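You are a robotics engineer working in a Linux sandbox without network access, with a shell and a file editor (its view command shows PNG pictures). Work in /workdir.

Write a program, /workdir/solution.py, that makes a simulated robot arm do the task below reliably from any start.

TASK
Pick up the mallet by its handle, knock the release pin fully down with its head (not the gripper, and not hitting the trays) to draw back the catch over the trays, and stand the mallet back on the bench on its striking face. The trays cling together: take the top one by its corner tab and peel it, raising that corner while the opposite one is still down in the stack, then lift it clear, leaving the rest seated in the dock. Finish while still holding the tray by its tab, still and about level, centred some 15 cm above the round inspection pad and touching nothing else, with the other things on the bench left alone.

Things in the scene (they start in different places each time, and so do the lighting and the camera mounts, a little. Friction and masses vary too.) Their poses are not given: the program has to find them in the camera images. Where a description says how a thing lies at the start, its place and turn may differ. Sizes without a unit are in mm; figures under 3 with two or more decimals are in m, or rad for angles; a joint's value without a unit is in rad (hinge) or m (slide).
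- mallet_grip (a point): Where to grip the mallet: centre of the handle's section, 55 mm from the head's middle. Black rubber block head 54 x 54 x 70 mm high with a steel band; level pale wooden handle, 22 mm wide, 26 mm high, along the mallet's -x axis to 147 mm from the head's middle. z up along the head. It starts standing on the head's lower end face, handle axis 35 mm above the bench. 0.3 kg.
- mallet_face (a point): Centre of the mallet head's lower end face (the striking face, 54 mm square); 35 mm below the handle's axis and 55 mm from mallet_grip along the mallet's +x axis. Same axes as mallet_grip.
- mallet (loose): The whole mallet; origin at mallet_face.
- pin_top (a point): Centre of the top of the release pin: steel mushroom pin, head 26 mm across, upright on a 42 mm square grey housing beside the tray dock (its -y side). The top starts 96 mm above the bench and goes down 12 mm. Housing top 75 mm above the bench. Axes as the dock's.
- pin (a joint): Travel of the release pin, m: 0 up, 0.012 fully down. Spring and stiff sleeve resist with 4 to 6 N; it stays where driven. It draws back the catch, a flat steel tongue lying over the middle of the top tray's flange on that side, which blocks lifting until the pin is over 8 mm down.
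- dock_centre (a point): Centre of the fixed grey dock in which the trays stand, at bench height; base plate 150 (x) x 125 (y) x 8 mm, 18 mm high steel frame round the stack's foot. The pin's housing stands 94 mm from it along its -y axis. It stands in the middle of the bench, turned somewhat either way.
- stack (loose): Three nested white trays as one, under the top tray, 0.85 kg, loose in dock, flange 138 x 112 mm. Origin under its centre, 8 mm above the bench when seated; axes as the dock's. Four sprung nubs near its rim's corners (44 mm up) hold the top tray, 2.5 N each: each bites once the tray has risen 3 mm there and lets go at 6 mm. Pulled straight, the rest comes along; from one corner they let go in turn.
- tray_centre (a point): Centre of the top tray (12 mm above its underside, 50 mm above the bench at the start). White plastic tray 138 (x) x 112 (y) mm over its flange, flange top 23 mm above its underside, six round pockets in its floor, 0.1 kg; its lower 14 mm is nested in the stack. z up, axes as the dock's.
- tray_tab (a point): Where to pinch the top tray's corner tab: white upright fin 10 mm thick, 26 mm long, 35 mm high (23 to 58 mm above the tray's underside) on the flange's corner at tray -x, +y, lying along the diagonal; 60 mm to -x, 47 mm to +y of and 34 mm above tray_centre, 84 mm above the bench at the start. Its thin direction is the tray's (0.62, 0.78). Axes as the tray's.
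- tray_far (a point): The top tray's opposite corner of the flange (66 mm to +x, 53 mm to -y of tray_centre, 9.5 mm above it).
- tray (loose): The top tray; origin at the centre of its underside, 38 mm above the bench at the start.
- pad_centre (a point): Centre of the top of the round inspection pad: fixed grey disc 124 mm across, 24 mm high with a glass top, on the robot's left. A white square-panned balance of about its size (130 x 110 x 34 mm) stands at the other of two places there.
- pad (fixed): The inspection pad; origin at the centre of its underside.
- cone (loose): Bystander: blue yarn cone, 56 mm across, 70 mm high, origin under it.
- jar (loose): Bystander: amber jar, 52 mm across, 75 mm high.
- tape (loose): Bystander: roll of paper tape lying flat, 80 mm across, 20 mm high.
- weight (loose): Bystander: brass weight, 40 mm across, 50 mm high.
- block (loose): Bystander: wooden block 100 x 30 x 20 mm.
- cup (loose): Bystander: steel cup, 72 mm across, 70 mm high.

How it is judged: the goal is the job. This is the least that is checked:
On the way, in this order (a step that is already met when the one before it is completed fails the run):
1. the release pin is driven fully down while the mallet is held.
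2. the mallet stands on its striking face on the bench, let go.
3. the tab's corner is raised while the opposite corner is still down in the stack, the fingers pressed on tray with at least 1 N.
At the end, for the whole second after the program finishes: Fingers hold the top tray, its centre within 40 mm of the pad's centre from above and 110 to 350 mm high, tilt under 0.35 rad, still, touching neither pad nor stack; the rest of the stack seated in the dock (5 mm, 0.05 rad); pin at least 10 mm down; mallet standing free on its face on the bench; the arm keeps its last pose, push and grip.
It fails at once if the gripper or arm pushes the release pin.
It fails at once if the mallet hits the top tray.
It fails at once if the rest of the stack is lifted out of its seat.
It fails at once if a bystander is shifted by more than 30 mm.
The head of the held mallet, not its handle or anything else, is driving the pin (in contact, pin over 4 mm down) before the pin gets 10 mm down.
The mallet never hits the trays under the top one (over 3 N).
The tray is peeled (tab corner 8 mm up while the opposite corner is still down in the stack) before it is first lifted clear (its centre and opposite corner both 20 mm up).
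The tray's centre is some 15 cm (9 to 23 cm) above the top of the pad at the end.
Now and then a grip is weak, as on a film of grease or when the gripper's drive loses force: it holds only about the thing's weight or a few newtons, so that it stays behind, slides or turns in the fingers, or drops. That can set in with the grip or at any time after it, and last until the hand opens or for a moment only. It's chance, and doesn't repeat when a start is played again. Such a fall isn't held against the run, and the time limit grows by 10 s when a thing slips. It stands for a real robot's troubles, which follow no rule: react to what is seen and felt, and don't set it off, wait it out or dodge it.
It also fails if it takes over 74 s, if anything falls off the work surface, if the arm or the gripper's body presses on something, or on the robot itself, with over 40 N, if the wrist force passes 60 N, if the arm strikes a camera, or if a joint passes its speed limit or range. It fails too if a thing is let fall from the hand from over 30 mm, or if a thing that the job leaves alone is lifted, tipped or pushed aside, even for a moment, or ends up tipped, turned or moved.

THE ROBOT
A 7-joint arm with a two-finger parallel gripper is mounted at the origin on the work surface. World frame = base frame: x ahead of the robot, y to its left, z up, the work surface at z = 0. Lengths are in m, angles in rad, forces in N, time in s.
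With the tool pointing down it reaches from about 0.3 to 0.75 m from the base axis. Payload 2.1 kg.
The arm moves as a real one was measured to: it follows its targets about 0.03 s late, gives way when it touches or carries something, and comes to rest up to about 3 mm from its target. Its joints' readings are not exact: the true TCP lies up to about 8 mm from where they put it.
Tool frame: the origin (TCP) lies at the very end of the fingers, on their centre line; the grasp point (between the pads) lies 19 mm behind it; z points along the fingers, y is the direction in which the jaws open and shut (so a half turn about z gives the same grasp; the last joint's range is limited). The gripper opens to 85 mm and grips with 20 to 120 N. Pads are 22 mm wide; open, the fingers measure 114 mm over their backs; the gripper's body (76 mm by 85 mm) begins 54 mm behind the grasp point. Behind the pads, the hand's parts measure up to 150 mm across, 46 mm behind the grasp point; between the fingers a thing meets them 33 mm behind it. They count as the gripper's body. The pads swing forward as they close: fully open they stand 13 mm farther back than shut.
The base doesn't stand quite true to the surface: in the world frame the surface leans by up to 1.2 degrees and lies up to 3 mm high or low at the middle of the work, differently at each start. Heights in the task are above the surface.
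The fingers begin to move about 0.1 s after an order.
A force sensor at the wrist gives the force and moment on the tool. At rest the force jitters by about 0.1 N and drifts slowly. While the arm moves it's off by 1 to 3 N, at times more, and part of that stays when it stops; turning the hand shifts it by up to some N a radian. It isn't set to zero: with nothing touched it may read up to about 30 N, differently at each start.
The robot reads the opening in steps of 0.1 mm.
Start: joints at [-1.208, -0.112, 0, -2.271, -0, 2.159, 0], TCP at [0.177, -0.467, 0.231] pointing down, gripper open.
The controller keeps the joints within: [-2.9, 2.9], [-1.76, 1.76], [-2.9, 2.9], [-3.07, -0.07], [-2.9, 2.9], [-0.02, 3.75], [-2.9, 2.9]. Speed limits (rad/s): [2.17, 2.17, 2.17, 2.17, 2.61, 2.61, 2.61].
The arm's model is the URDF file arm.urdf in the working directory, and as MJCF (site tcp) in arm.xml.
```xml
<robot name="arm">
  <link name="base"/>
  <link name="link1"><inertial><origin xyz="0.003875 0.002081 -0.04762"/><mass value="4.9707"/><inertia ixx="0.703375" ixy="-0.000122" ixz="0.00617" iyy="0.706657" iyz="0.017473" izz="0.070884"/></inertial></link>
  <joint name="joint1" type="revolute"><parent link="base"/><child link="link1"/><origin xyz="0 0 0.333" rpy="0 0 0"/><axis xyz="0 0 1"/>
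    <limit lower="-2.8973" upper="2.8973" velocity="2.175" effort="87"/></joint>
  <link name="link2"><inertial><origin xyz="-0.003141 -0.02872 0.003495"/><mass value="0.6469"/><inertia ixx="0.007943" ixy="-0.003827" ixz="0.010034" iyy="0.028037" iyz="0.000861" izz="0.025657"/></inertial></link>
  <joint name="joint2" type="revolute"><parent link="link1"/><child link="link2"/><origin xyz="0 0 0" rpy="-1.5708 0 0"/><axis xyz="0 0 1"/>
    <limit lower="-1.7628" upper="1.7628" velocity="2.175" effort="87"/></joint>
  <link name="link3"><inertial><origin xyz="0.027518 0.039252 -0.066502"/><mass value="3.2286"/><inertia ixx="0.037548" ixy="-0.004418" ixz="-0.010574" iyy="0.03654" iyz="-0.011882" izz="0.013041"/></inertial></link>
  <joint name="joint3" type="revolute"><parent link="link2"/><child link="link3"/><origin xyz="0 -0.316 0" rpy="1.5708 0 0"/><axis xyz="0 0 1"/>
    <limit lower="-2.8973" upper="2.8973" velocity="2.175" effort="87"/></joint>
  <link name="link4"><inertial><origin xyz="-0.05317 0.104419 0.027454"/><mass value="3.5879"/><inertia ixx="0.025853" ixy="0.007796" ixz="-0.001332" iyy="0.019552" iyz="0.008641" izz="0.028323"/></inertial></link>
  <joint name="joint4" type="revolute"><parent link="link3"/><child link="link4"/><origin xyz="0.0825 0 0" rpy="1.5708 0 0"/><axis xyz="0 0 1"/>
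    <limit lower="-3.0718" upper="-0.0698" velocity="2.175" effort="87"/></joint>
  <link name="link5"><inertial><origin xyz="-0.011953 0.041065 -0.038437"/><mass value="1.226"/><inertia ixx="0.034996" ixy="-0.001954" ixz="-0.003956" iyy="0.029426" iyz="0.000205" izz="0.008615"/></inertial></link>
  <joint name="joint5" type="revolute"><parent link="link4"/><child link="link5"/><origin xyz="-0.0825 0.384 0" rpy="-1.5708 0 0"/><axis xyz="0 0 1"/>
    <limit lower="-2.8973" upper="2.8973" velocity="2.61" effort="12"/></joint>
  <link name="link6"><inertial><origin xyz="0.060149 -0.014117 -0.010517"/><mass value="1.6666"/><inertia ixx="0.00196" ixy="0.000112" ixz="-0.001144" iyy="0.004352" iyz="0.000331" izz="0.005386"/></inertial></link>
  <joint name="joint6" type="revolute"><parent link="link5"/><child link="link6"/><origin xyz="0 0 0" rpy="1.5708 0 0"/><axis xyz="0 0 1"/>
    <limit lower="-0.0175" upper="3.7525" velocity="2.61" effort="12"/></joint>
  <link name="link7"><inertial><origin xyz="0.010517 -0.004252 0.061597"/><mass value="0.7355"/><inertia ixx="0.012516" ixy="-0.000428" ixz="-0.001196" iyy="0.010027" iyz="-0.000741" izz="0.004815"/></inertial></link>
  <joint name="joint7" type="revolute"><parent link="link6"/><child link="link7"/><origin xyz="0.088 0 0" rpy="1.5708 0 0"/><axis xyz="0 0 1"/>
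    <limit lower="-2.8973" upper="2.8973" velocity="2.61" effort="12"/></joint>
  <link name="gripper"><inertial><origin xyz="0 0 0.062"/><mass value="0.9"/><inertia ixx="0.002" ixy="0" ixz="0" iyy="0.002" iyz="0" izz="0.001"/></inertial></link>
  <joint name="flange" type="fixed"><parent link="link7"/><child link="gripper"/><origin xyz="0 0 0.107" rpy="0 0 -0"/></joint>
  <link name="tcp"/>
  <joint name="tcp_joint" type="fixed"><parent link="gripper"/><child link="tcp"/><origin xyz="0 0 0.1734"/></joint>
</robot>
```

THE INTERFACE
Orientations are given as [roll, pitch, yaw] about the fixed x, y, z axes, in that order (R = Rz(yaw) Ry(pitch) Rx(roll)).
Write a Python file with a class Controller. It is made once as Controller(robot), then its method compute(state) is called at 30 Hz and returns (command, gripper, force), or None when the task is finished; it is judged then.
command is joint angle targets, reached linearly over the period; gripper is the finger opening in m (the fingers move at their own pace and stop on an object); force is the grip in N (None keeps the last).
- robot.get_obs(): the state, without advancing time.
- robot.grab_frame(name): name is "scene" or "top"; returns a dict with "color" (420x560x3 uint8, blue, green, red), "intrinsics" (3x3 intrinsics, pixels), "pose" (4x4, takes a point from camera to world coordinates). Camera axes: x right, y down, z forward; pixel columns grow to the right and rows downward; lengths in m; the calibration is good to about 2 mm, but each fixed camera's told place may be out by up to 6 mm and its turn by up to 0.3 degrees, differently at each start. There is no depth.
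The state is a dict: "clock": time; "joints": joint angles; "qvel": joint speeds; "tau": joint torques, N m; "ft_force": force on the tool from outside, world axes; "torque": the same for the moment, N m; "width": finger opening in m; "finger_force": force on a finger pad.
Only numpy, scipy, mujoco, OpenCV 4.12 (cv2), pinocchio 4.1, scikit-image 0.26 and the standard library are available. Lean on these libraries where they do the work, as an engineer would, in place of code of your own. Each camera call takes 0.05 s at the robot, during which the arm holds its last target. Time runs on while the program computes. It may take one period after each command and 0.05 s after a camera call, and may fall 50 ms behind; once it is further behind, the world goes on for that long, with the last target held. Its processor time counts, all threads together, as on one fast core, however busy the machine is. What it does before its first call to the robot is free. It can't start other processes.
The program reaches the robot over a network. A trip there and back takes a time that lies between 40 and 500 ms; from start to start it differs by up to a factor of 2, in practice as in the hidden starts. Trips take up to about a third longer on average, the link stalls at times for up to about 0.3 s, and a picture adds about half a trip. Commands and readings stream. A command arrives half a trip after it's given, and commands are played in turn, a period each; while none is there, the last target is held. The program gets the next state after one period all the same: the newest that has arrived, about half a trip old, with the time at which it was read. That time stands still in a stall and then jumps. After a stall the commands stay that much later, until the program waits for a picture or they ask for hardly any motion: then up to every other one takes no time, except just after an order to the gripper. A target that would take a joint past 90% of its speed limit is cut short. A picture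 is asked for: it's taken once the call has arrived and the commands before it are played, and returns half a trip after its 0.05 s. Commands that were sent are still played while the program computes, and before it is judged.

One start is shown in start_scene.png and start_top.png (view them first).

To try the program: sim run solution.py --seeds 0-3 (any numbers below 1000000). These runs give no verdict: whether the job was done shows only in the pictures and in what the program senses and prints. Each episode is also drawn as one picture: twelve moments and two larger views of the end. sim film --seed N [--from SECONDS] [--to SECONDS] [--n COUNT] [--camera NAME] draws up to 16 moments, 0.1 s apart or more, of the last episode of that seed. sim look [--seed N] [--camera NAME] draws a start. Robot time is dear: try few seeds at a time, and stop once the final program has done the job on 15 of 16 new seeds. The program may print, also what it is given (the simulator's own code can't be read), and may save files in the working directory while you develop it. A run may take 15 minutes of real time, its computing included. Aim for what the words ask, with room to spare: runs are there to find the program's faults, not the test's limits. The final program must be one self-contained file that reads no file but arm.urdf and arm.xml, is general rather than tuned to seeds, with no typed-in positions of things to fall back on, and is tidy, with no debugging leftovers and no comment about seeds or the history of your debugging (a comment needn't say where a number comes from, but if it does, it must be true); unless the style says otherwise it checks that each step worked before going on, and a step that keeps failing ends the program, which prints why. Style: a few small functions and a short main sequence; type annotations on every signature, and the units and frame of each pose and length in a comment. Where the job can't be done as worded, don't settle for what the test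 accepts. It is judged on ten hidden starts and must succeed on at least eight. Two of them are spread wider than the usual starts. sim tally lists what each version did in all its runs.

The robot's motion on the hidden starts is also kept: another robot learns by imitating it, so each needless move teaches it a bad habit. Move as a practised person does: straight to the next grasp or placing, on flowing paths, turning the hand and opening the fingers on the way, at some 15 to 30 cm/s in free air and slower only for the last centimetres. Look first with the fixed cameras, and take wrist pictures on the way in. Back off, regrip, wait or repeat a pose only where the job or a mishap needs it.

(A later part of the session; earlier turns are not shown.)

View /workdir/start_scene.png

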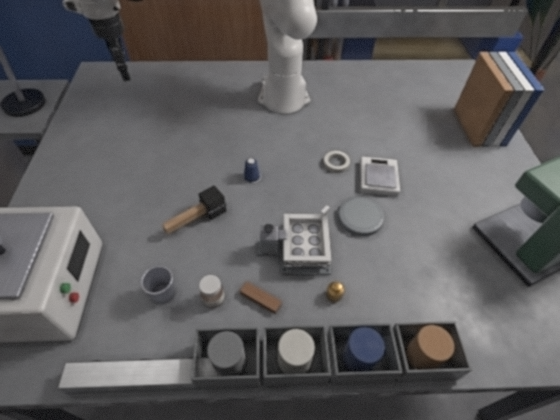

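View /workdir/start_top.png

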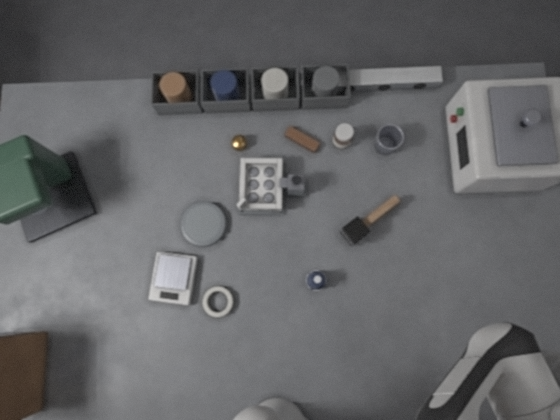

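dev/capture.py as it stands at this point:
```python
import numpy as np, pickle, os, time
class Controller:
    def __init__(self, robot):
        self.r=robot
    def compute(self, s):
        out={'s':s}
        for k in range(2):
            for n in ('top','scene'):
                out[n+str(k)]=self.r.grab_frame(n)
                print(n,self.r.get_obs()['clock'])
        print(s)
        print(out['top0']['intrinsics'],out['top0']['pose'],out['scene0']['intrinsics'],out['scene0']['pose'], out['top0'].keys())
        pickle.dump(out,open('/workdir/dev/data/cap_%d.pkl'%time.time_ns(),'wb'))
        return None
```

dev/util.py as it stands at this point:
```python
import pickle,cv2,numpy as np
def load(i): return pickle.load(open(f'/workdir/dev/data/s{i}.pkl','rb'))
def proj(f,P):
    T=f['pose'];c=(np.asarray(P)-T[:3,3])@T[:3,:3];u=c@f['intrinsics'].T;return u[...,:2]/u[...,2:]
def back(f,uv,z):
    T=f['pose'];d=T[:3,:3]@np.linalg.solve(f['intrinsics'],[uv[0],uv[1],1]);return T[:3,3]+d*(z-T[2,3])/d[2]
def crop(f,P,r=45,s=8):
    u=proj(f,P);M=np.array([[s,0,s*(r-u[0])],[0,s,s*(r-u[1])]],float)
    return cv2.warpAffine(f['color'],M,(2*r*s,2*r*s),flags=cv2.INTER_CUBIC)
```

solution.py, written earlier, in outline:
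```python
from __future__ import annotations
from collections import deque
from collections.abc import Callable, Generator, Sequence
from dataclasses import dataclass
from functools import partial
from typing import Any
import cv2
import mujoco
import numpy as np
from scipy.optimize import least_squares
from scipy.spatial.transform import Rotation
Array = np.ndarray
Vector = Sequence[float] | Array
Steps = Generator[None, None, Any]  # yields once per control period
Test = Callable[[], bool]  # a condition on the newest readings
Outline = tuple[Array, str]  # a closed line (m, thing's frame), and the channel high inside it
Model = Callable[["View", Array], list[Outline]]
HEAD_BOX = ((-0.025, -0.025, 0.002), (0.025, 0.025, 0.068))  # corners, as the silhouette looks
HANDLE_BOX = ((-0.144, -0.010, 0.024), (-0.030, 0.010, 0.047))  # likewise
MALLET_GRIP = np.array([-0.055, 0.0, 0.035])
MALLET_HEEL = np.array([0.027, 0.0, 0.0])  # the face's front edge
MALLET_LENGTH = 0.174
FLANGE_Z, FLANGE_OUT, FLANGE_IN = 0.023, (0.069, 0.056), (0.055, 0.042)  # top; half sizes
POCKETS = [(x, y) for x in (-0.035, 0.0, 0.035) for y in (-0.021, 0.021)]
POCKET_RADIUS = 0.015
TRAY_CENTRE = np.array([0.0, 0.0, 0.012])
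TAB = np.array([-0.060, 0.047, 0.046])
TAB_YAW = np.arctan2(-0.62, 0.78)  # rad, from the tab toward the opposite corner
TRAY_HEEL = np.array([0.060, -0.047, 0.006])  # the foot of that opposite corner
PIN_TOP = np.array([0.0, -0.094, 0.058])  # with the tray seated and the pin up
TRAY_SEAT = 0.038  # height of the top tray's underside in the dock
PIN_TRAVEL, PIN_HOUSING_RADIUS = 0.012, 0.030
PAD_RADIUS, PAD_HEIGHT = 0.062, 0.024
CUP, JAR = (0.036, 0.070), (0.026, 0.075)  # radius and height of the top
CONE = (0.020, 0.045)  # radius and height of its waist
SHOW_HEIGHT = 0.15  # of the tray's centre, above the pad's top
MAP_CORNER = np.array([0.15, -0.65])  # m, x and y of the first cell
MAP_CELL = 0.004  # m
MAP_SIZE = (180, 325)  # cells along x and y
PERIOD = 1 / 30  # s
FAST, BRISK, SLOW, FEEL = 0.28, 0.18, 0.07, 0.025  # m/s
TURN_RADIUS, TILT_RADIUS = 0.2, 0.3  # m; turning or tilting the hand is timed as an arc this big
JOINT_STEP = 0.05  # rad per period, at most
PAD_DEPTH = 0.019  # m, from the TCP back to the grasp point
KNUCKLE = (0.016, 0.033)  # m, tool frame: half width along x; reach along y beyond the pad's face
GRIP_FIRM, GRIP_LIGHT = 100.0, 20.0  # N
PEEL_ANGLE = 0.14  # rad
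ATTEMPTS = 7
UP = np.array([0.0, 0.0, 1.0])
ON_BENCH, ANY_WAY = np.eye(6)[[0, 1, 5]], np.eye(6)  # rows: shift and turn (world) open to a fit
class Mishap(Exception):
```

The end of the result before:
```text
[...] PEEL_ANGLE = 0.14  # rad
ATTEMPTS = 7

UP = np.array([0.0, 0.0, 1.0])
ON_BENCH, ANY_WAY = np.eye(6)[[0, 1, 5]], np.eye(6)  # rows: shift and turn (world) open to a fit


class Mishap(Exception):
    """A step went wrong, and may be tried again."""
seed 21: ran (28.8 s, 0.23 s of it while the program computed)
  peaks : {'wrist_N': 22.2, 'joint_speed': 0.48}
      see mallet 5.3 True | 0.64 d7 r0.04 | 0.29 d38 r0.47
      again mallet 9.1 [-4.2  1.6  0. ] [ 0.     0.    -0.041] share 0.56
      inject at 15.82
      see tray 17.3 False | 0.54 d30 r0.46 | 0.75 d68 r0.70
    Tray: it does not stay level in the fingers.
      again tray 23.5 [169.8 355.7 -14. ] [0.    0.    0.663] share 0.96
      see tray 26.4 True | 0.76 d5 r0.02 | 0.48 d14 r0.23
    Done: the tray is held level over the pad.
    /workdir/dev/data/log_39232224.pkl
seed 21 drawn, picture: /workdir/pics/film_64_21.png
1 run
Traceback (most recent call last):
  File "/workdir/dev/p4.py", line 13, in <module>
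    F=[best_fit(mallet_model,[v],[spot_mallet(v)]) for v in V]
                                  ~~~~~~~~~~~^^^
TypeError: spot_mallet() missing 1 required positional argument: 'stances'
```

```bash
cd /workdir; sim run solution.py --seeds 100-107 | sed 's/(forces smoothed.*limit)//' | grep -v printed:
```

```text
seed 100: ran (21.56 s, 0.28 s of it while the program computed)
  peaks : {'wrist_N': 15.56, 'joint_speed': 0.3}
    Tray: the grip went weak.
    Done: the tray is held level over the pad.
seed 101: ran (18.96 s, 0.26 s of it while the program computed)
  peaks : {'wrist_N': 24.02, 'joint_speed': 0.51}
    Done: the tray is held level over the pad.
seed 102: ran (19.97 s, 0.26 s of it while the program computed)
  peaks : {'wrist_N': 20.1, 'joint_speed': 0.3}
    Done: the tray is held level over the pad.
seed 103: ran (17.73 s, 0.19 s of it while the program computed)
  peaks : {'wrist_N': 12.8, 'joint_speed': 0.34}
    Done: the tray is held level over the pad.
seed 104: ran (19.94 s, 0.18 s of it while the program computed)
  peaks : {'wrist_N': 15.84, 'joint_speed': 0.33}
    Mallet: the grip went weak.
    Done: the tray is held level over the pad.
seed 105: ran (21.32 s, 0.33 s of it while the program computed)
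  peaks : {'wrist_N': 14.96, 'joint_speed': 0.45}
    Mallet: the grip went weak.
    Done: the tray is held level over the pad.
seed 106: ran (19.21 s, 0.18 s of it while the program computed)
  peaks : {'wrist_N': 11.42, 'joint_speed': 0.45}
    Done: the tray is held level over the pad.
seed 107: ran (20.11 s, 0.24 s of it while the program computed)
  peaks : {'wrist_N': 20.45, 'joint_speed': 0.53}
    Done: the tray is held level over the pad.
seed 100 drawn, picture: /workdir/pics/film_72_100.png
seed 101 drawn, picture: /workdir/pics/film_72_101.png
seed 102 drawn, picture: /workdir/pics/film_72_102.png
seed 103 drawn, picture: /workdir/pics/film_72_103.png
seed 104 drawn, picture: /workdir/pics/film_72_104.png
seed 105 drawn, picture: /workdir/pics/film_72_105.png
seed 106 drawn, picture: /workdir/pics/film_72_106.png
seed 107 drawn, picture: /workdir/pics/film_72_107.png
8 run
```

```bash
cd /workdir; sim run solution.py --seeds 108-115 | sed 's/(forces smoothed.*limit)//' | grep -v -e printed: -e drawn; cat > dev/ends.py <<'E'
import cv2,glob,sys,numpy as np
def tile(s):
    im=cv2.imread(sorted(glob.glob(f'/workdir/pics/film_*_{s}.png'))[-1]);end=im[675:,600:];top=im[675:,:600]
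    first=cv2.resize(im[:225,:300],(600,450),interpolation=cv2.INTER_CUBIC);last=cv2.resize(im[450:675,900:],(600,450),interpolation=cv2.INTER_CUBIC)
    mix=np.dstack([cv2.cvtColor(x,cv2.COLOR_BGR2GRAY) for x in (last,last,first)])
    t=np.hstack([mix[110:380,110:560],top[60:330,40:490]]);cv2.putText(t,str(s),(5,20),0,.7,(0,255,255),2);return t
S=list(range(int(sys.argv[1]),int(sys.argv[2])+1));T=[tile(s) for s in S]
cv2.imwrite(sys.argv[3],np.vstack([np.hstack(T[i:i+2]) for i in range(0,len(T),2)]))
E
python dev/ends.py 100 107 dev/z.png; python dev/ends.py 108 115 dev/z2.png
```

View /workdir/dev/z.png

View /workdir/dev/z2.png

```text
seed 108: ran (1.93 s, 0.07 s of it while the program computed)
  peaks : {'wrist_N': 0.05, 'joint_speed': 0.0}
    Stopped: the trays are not to be seen.
seed 109: ran (20.76 s, 0.25 s of it while the program computed)
  peaks : {'wrist_N': 21.81, 'joint_speed': 0.43}
    Done: the tray is held level over the pad.
seed 110: ran (20.57 s, 0.25 s of it while the program computed)
  peaks : {'wrist_N': 16.55, 'joint_speed': 0.33}
    Done: the tray is held level over the pad.
seed 111: ran (17.45 s, 0.21 s of it while the program computed)
  peaks : {'wrist_N': 15.45, 'joint_speed': 0.38}
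    Done: the tray is held level over the pad.
seed 112: ran (19.03 s, 0.17 s of it while the program computed)
  peaks : {'wrist_N': 21.55, 'joint_speed': 0.36}
    Done: the tray is held level over the pad.
seed 113: ran (18.42 s, 0.22 s of it while the program computed)
  peaks : {'wrist_N': 15.34, 'joint_speed': 0.53}
    Done: the tray is held level over the pad.
seed 114: ran (21.18 s, 0.32 s of it while the program computed)
  peaks : {'wrist_N': 14.01, 'joint_speed': 0.47}
    Mallet: the grip went weak.
    Done: the tray is held level over the pad.
seed 115: ran (20.07 s, 0.32 s of it while the program computed)
  peaks : {'wrist_N': 17.05, 'joint_speed': 0.42}
    Done: the tray is held level over the pad.
8 run
Traceback (most recent call last):
  File "/workdir/dev/ends.py", line 7, in <module>
    S=list(range(int(sys.argv[1]),int(sys.argv[2])+1));T=[tile(s) for s in S]
                                                          ~~~~^^^
  File "/workdir/dev/ends.py", line 3, in tile
    im=cv2.imread(sorted(glob.glob(f'/workdir/pics/film_*_{s}.png'))[-1]);end=im[675:,600:];top=im[675:,:600]
                  ~~~~~~~~~~~~~~~~~~~~~~~~~~~~~~~~~~~~~~~~~~~~~~~~~~^^^^
IndexError: list index out of range
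```

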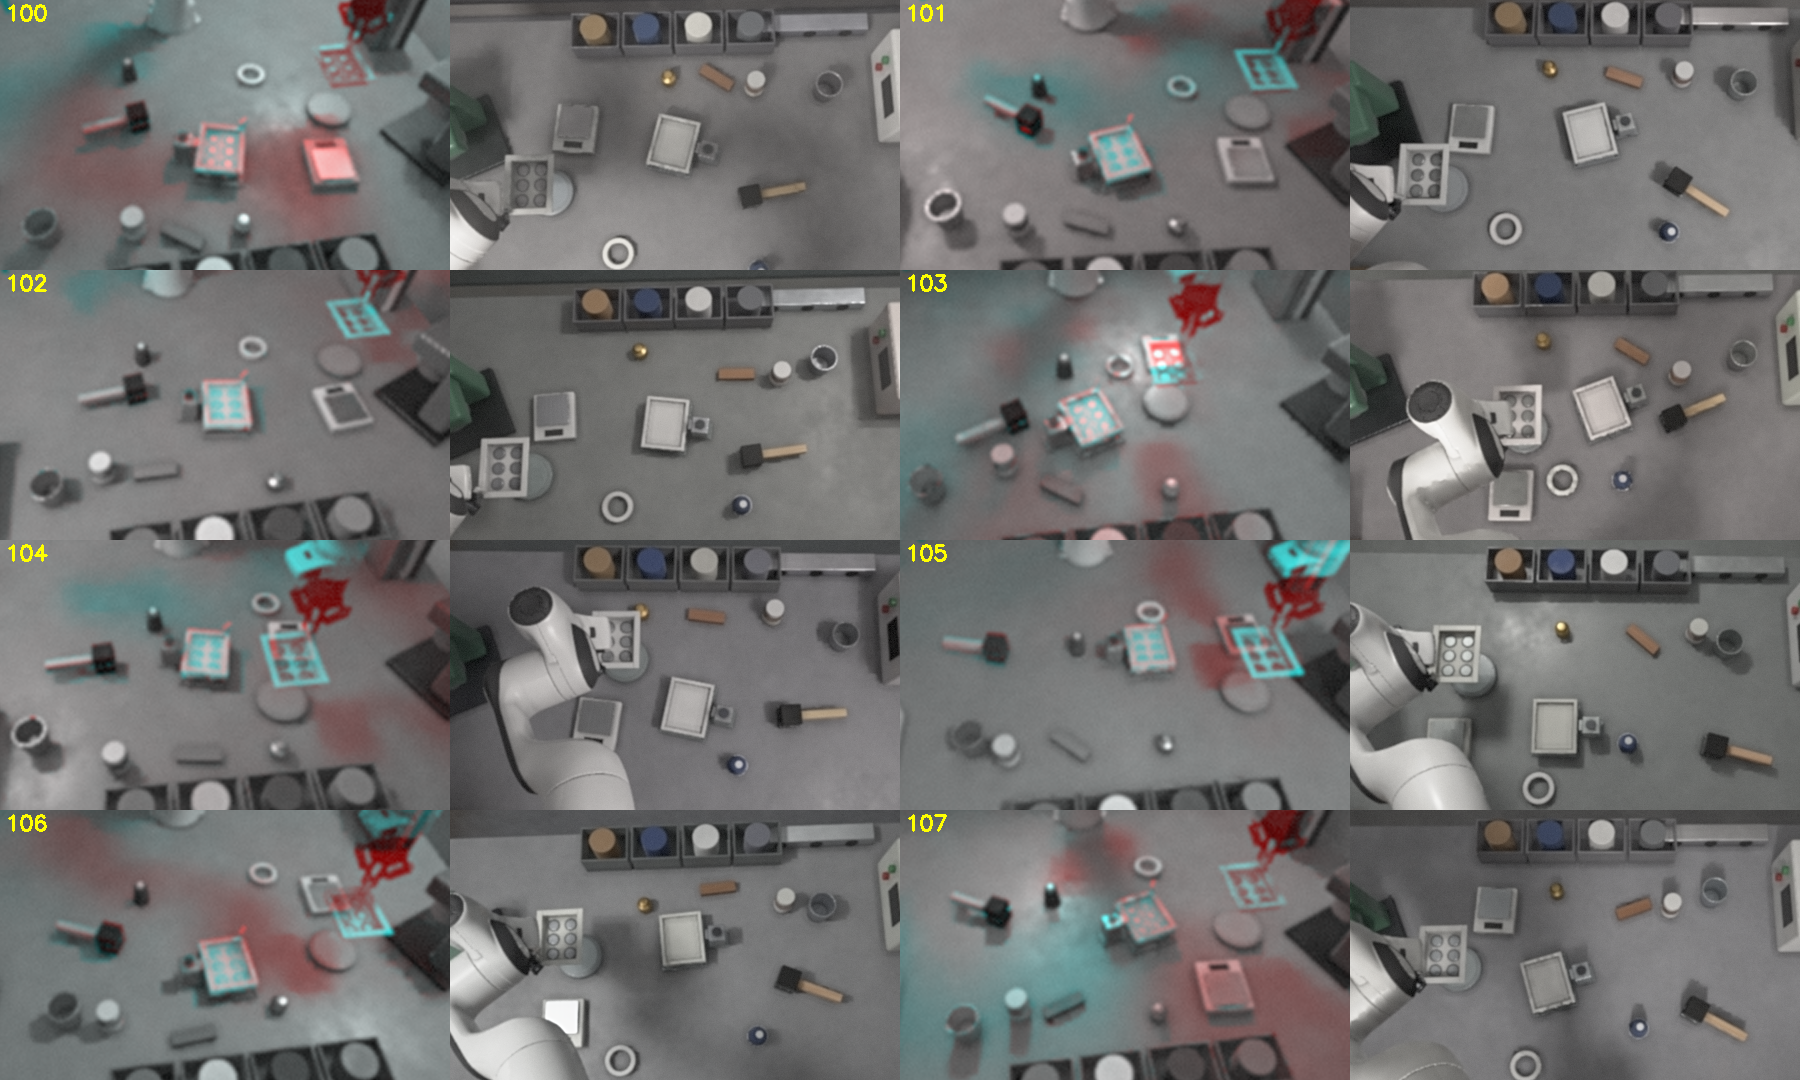

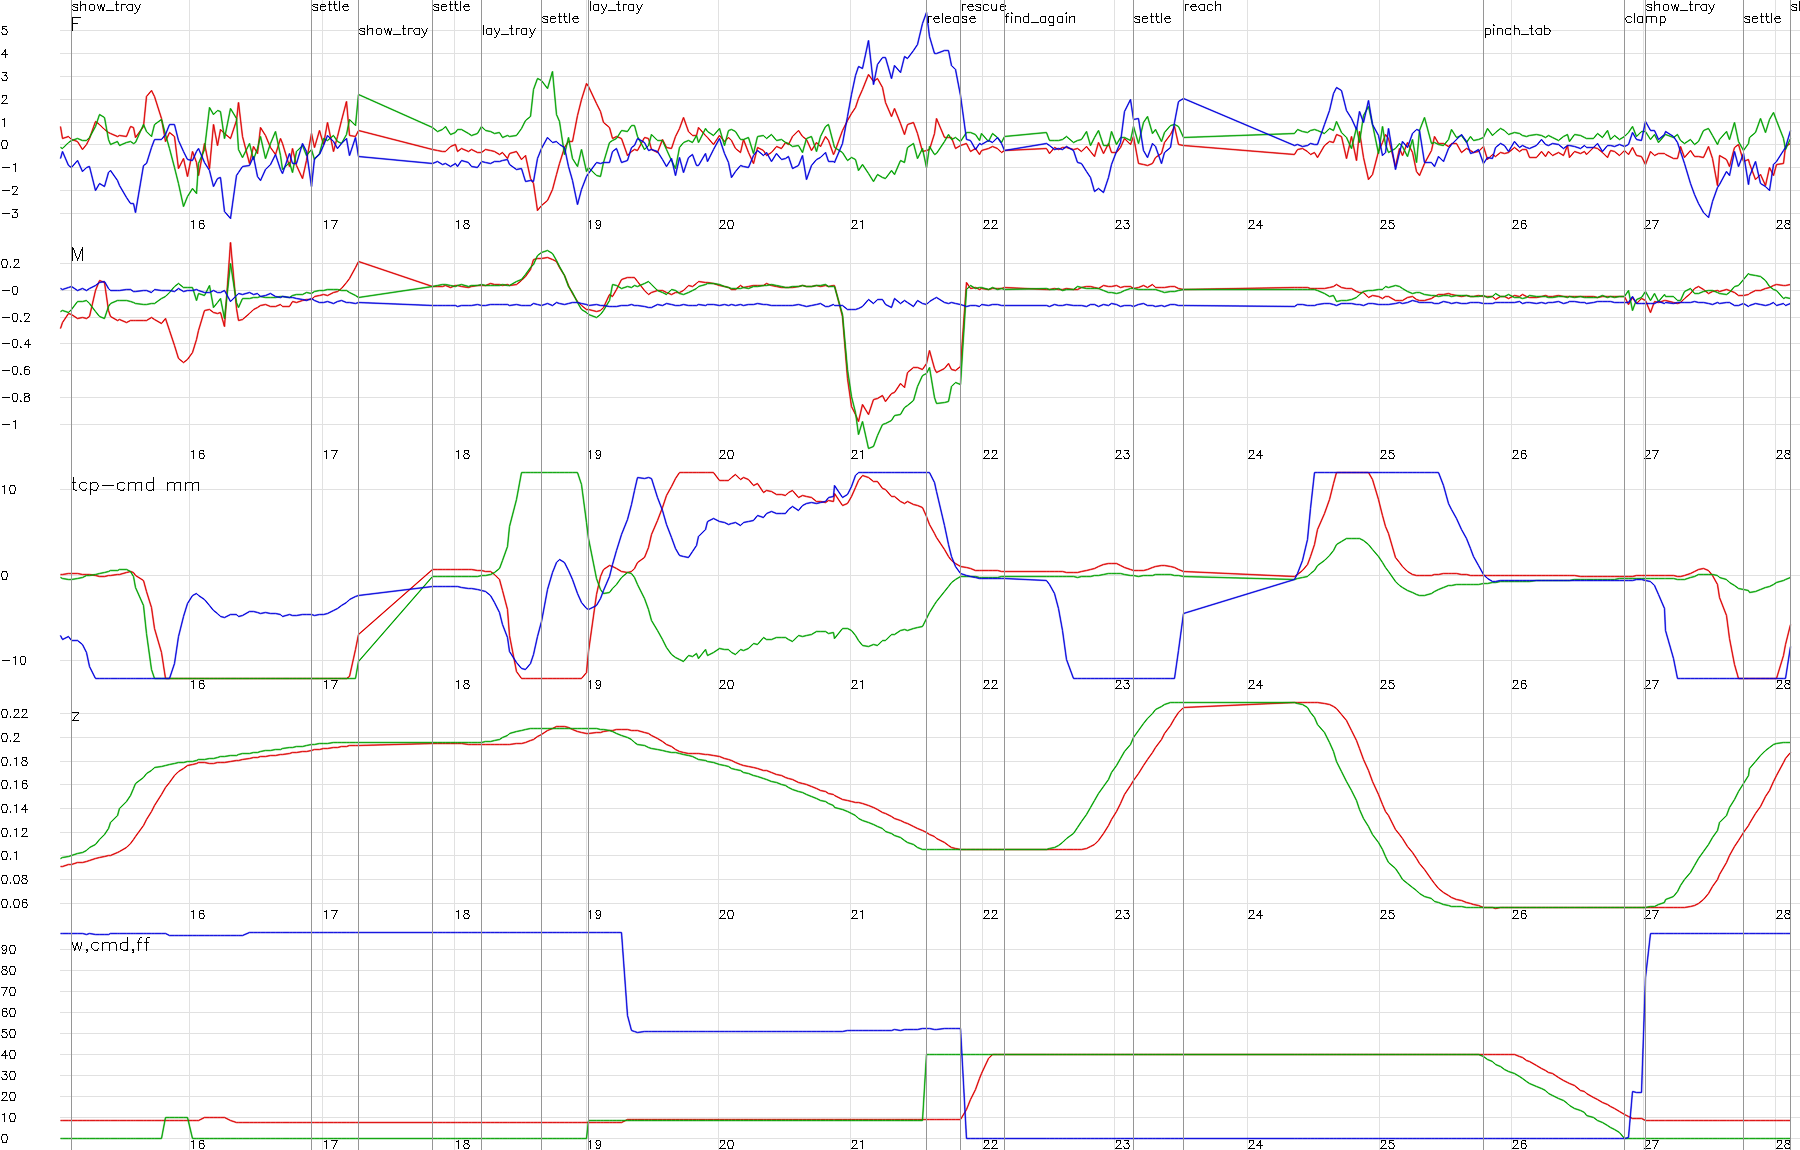

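```bash
cd /workdir; sed -i 's/range(2)/range(1)/' dev/capture.py; sim run dev/capture.py --seeds 108 >/dev/null; mv dev/data/cap_* dev/data/s24.pkl; sim run dev/capture.py --seeds 200-239 | tail -1; cd dev; i=25; for f in data/cap_*; do mv $f data/s$i.pkl; i=$((i+1)); done
cat > p8.py <<'E'
import sys;sys.path.insert(0,'..')
from solution import *
from util import load
for i in range(65):
    d=load(i);V=[View(d['top0']),View(d['scene0'])];o=''
    for r in spot_trays(V[0],TRAY_SEAT,3):
        F=[best_fit(tray_model,[v],[r]) for v in V];o+=' | %s %.2f %.2f tab %.2f %.2f'%(r[:2,3].round(2),F[0][0],F[1][0],*[agreement(tab_model,[v],f[1]) for v,f in zip(V,F)])
    print(i,o)
d=load(24);cv2.imwrite('z.png',cv2.resize(np.hstack([d['top0']['color'],d['scene0']['color']]),None,fx=1.6,fy=1.6))
E
python p8.py; ls ../pics | tail -12
```

View /workdir/dev/z.png

```text
40 run
0  | [0.6  0.15] 0.83 0.86 tab 0.86 1.00 | [0.65 0.35] 0.50 0.21 tab 0.03 0.30 | [ 0.78 -0.27] 0.14 0.08 tab 0.16 0.08
1  | [0.51 0.11] 0.90 0.84 tab 0.90 0.95 | [ 0.69 -0.54] 0.29 0.18 tab 0.27 0.39 | [0.48 0.29] 0.45 0.36 tab 0.06 0.05
2  | [0.48 0.09] 0.86 0.90 tab 0.82 0.93 | [ 0.69 -0.54] 0.26 0.21 tab 0.01 0.36 | [0.48 0.19] 0.27 0.27 tab 0.06 0.04
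3  | [0.65 0.1 ] 0.87 0.85 tab 0.77 0.95 | [ 0.7  -0.53] 0.24 0.25 tab 0.20 0.41 | [0.69 0.09] 0.39 0.43 tab 0.14 0.19
4  | [0.59 0.11] 0.93 0.89 tab 1.00 1.00 | [0.61 0.29] 0.47 0.39 tab 0.07 0.08 | [ 0.42 -0.25] 0.08 0.07 tab 0.10 0.08
5  | [0.48 0.1 ] 0.83 0.89 tab 0.82 1.00 | [0.52 0.1 ] 0.39 0.41 tab 0.23 0.07 | [ 0.69 -0.53] 0.27 0.17 tab 0.29 0.37
6  | [ 0.65 -0.08] 0.87 0.89 tab 0.95 0.95 | [ 0.66 -0.04] 0.37 0.41 tab 0.03 0.06 | [0.32 0.39] 0.34 0.46 tab 0.08 0.04
7  | [0.6  0.05] 0.88 0.92 tab 0.88 1.00 | [0.64 0.05] 0.41 0.43 tab 0.27 0.08 | [ 0.7  -0.53] 0.27 0.09 tab 0.21 0.41
8  | [0.54 0.08] 0.90 0.84 tab 0.86 1.00 | [0.6  0.23] 0.31 0.60 tab 0.11 0.10 | [ 0.72 -0.18] 0.16 0.10 tab 0.35 0.17
9  | [0.55 0.08] 0.92 0.90 tab 0.95 0.97 | [0.57 0.31] 0.47 0.30 tab 0.00 0.38 | [0.75 0.2 ] 0.14 0.11 tab 0.17 0.06
10  | [ 0.65 -0.01] 0.80 0.88 tab 0.82 0.95 | [ 0.77 -0.54] 0.32 0.21 tab 0.11 0.12 | [ 0.7  -0.53] 0.19 0.20 tab 0.00 0.04
11  | [0.65 0.01] 0.92 0.87 tab 0.83 0.93 | [0.43 0.37] 0.37 0.30 tab 0.10 0.03 | [ 0.46 -0.53] 0.10 0.08 tab 0.14 0.07
12  | [0.49 0.07] 0.89 0.86 tab 0.86 1.00 | [0.41 0.49] 0.10 0.06 tab 0.05 0.02 | [0.43 0.32] 0.23 0.27 tab 0.10 0.07
13  | [ 0.49 -0.01] 0.88 0.85 tab 0.73 0.70 | [0.75 0.19] 0.11 0.07 tab 0.07 0.04 | [0.61 0.33] 0.39 0.18 tab 0.06 0.09
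14  | [0.53 0.01] 0.93 0.88 tab 0.79 0.99 | [0.72 0.23] 0.44 0.29 tab 0.07 0.05 | [0.57 0.03] 0.45 0.42 tab 0.32 0.00
15  | [0.59 0.02] 0.94 0.88 tab 0.91 0.89 | [0.6 0.4] 0.45 0.33 tab 0.10 0.15 | [ 0.28 -0.51] 0.18 0.06 tab 0.08 0.09
16  | [ 0.49 -0.05] 0.91 0.86 tab 0.75 1.00 | [0.42 0.39] 0.46 0.30 tab 0.01 0.06 | [ 0.53 -0.07] 0.46 0.53 tab 0.27 0.14
17  | [0.58 0.06] 0.85 0.91 tab 0.90 1.00 | [ 0.78 -0.33] 0.11 0.10 tab 0.04 0.08 | [ 0.76 -0.53] 0.19 0.26 tab 0.11 0.09
18  | [0.57 0.03] 0.90 0.82 tab 1.00 0.95 | [0.58 0.25] 0.49 0.37 tab 0.01 0.18 | [0.58 0.07] 0.38 0.37 tab 0.03 0.05
19  | [ 0.64 -0.02] 0.92 0.88 tab 0.82 1.00 | [0.61 0.29] 0.49 0.44 tab 0.05 0.10 | [ 0.68 -0.03] 0.48 0.48 tab 0.32 0.14
20  | [ 0.51 -0.01] 0.89 0.91 tab 0.95 0.94 | [0.4  0.25] 0.42 0.22 tab 0.10 0.06 | [ 0.47 -0.01] 0.35 0.45 tab 0.06 0.08
21  | [ 0.48 -0.07] 0.87 0.89 tab 0.82 0.95 | [ 0.78 -0.27] 0.17 0.15 tab 0.43 0.30 | [0.49 0.31] 0.31 0.54 tab 0.07 0.05
22  | [0.59 0.11] 0.90 0.93 tab 0.86 0.99 | [0.62 0.39] 0.29 0.31 tab 0.10 0.04 | [0.45 0.41] 0.16 0.20 tab 0.04 0.07
23  | [ 0.57 -0.  ] 0.91 0.90 tab 0.86 1.00 | [0.37 0.35] 0.37 0.48 tab 0.14 0.06 | [ 0.61 -0.41] 0.19 0.14 tab 0.07 0.04
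24  | [0.37 0.3 ] 0.47 0.44 tab 0.07 0.10 | [0.63 0.07] 0.89 0.85 tab 0.86 1.00 | [ 0.74 -0.16] 0.23 0.10 tab 0.24 0.18
25  | [ 0.5 -0. ] 0.91 0.87 tab 0.91 1.00 | [0.63 0.17] 0.46 0.24 tab 0.17 0.06 | [ 0.54 -0.01] 0.43 0.55 tab 0.41 0.05
26  | [ 0.61 -0.03] 0.87 0.87 tab 0.95 1.00 | [ 0.65 -0.03] 0.48 0.58 tab 0.57 0.40 | [0.71 0.2 ] 0.59 0.33 tab 0.07 0.15
27  | [0.57 0.04] 0.83 0.82 tab 1.00 1.00 | [0.68 0.19] 0.41 0.17 tab 0.22 0.24 | [ 0.77 -0.26] 0.15 0.12 tab 0.34 0.07
28  | [ 0.63 -0.05] 0.87 0.87 tab 0.83 1.00 | [ 0.7  -0.54] 0.26 0.21 tab 0.01 0.07 | [ 0.77 -0.54] 0.20 0.22 tab 0.15 0.06
29  | [0.51 0.13] 0.90 0.90 tab 0.86 1.00 | [ 0.59 -0.39] 0.19 0.16 tab 0.08 0.06 | [0.64 0.25] 0.32 0.45 tab 0.06 0.07
30  | [0.61 0.08] 0.90 0.83 tab 0.88 0.97 | [0.54 0.26] 0.47 0.61 tab 0.06 0.08 | [ 0.78 -0.27] 0.13 0.10 tab 0.07 0.04
31  | [0.63 0.07] 0.90 0.89 tab 0.95 0.95 | [0.41 0.27] 0.44 0.43 tab 0.09 0.05 | [0.67 0.06] 0.51 0.46 tab 0.28 0.31
32  | [0.55 0.  ] 0.92 0.92 tab 0.85 0.94 | [0.37 0.25] 0.44 0.56 tab 0.26 0.05 | [ 0.77 -0.25] 0.17 0.13 tab 0.42 0.21
33  | [0.59 0.11] 0.92 0.87 tab 0.91 0.95 | [0.39 0.43] 0.49 0.57 tab 0.08 0.06 | [0.63 0.11] 0.48 0.40 tab 0.36 0.04
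34  | [ 0.47 -0.07] 0.91 0.91 tab 0.88 1.00 | [ 0.59 -0.4 ] 0.17 0.16 tab 0.12 0.06 | [0.59 0.34] 0.32 0.32 tab 0.05 0.07
35  | [0.61 0.03] 0.88 0.86 tab 0.86 0.96 | [0.61 0.26] 0.38 0.31 tab 0.12 0.01 | [ 0.74 -0.13] 0.27 0.10 tab 0.11 0.05
36  | [ 0.6  -0.01] 0.88 0.85 tab 0.64 0.95 | [0.33 0.31] 0.40 0.48 tab 0.04 0.07 | [ 0.64 -0.01] 0.43 0.59 tab 0.25 0.32
37  | [ 0.63 -0.01] 0.85 0.86 tab 0.86 1.00 | [ 0.69 -0.54] 0.31 0.12 tab 0.23 0.08 | [ 0.77 -0.55] 0.19 0.32 tab 0.09 0.12
38  | [0.62 0.09] 0.91 0.89 tab 0.91 1.00 | [0.45 0.34] 0.45 0.26 tab 0.02 0.03 | [ 0.73 -0.14] 0.14 0.14 tab 0.19 0.12
39  | [ 0.64 -0.05] 0.90 0.89 tab 0.81 0.91 | [ 0.77 -0.24] 0.13 0.11 tab 0.08 0.29 | [ 0.68 -0.05] 0.46 0.49 tab 0.29 0.01
40  | [0.61 0.11] 0.90 0.93 tab 0.84 1.00 | [0.47 0.4 ] 0.30 0.24 tab 0.02 0.10 | [ 0.69 -0.53] 0.23 0.23 tab 0.11 0.19
41  | [0.6  0.15] 0.88 0.90 tab 0.93 0.95 | [ 0.69 -0.54] 0.27 0.23 tab 0.27 0.47 | [ 0.77 -0.54] 0.16 0.20 tab 0.13 0.13
42  | [0.46 0.17] 0.94 0.87 tab 0.91 1.00 | [0.44 0.35] 0.43 0.36 tab 0.03 0.04 | [0.5  0.18] 0.51 0.46 tab 0.14 0.07
43  | [ 0.63 -0.07] 0.89 0.90 tab 0.87 1.00 | [ 0.7  -0.55] 0.30 0.13 tab 0.23 0.07 | [ 0.63 -0.39] 0.18 0.20 tab 0.27 0.07
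44  | [0.57 0.01] 0.91 0.87 tab 0.95 1.00 | [0.51 0.28] 0.43 0.30 tab 0.10 0.06 | [0.61 0.02] 0.45 0.45 tab 0.36 0.13
45  | [ 0.62 -0.01] 0.90 0.86 tab 0.82 0.97 | [0.51 0.33] 0.49 0.48 tab 0.01 0.05 | [0.66 0.01] 0.46 0.37 tab 0.27 0.09
46  | [ 0.57 -0.03] 0.86 0.85 tab 0.70 1.00 | [ 0.61 -0.03] 0.43 0.48 tab 0.41 0.27 | [ 0.69 -0.54] 0.31 0.17 tab 0.33 0.41
47  | [0.64 0.01] 0.88 0.93 tab 0.83 1.00 | [0.34 0.28] 0.44 0.56 tab 0.13 0.06 | [0.74 0.24] 0.22 0.06 tab 0.24 0.07
48  | [0.6  0.02] 0.85 0.85 tab 0.82 1.00 | [0.64 0.01] 0.41 0.47 tab 0.36 0.52 | [ 0.69 -0.53] 0.36 0.25 tab 0.33 0.35
49  | [ 0.66 -0.03] 0.88 0.94 tab 0.84 1.00 | [0.55 0.25] 0.37 0.28 tab 0.10 0.20 | [ 0.69 -0.53] 0.37 0.22 tab 0.18 0.11
50  | [ 0.61 -0.06] 0.87 0.94 tab 0.89 1.00 | [ 0.48 -0.5 ] 0.20 0.20 tab 0.06 0.06 | [0.59 0.2 ] 0.35 0.23 tab 0.10 0.51
51  | [0.54 0.1 ] 0.90 0.88 tab 0.74 0.95 | [0.74 0.15] 0.52 0.44 tab 0.05 0.10 | [0.58 0.11] 0.47 0.53 tab 0.35 0.22
52  | [0.49 0.14] 0.93 0.89 tab 0.93 0.67 | [0.43 0.34] 0.43 0.59 tab 0.01 0.06 | [0.53 0.15] 0.43 0.45 tab 0.23 0.05
53  | [0.61 0.08] 0.92 0.89 tab 0.84 1.00 | [0.67 0.3 ] 0.51 0.44 tab 0.06 0.08 | [ 0.45 -0.49] 0.14 0.07 tab 0.11 0.05
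54  | [0.64 0.13] 0.78 0.87 tab 0.81 0.95 | [0.42 0.4 ] 0.37 0.07 tab 0.06 0.05 | [ 0.65 -0.53] 0.33 0.20 tab 0.14 0.10
55  | [ 0.63 -0.08] 0.90 0.90 tab 0.88 1.00 | [ 0.67 -0.07] 0.45 0.42 tab 0.17 0.14 | [0.69 0.2 ] 0.51 0.41 tab 0.06 0.08
56  | [0.6  0.03] 0.90 0.89 tab 0.82 0.99 | [0.66 0.23] 0.42 0.50 tab 0.14 0.15 | [ 0.53 -0.33] 0.23 0.18 tab 0.05 0.04
57  | [ 0.47 -0.02] 0.92 0.90 tab 0.84 0.95 | [0.56 0.2 ] 0.39 0.29 tab 0.12 0.07 | [ 0.43 -0.  ] 0.50 0.48 tab 0.13 0.08
58  | [0.59 0.01] 0.81 0.86 tab 0.77 1.00 | [0.63 0.  ] 0.41 0.49 tab 0.27 0.41 | [0.34 0.39] 0.32 0.43 tab 0.01 0.04
59  | [ 0.65 -0.05] 0.83 0.84 tab 1.00 1.00 | [0.55 0.28] 0.49 0.39 tab 0.06 0.06 | [ 0.67 -0.39] 0.10 0.09 tab 0.12 0.14
60  | [0.65 0.07] 0.83 0.84 tab 0.82 1.00 | [ 0.7  -0.53] 0.27 0.22 tab 0.03 0.17 | [0.69 0.06] 0.48 0.52 tab 0.23 0.27
61  | [0.64 0.02] 0.86 0.93 tab 0.82 1.00 | [0.46 0.25] 0.35 0.41 tab 0.10 0.05 | [ 0.61 -0.29] 0.20 0.19 tab 0.20 0.08
62  | [ 0.61 -0.09] 0.87 0.90 tab 0.77 1.00 | [0.34 0.39] 0.47 0.38 tab 0.01 0.03 | [ 0.76 -0.23] 0.15 0.11 tab 0.23 0.16
63  | [0.55 0.13] 0.91 0.90 tab 0.86 1.00 | [0.65 0.37] 0.32 0.31 tab 0.03 0.25 | [ 0.61 -0.06] 0.14 0.15 tab 0.28 0.31
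64  | [ 0.52 -0.11] 0.86 0.84 tab 0.74 1.00 | [0.53 0.37] 0.51 0.26 tab 0.05 0.06 | [ 0.56 -0.12] 0.42 0.42 tab 0.41 0.00
film_80_112.png
film_80_113.png
film_80_114.png
film_80_115.png
look_1.png
part_0_1.png
part_1_9.png
part_2_7.png
part_3_10.png
part_4_9.png
part_5_7.png
part_6_10.png
```

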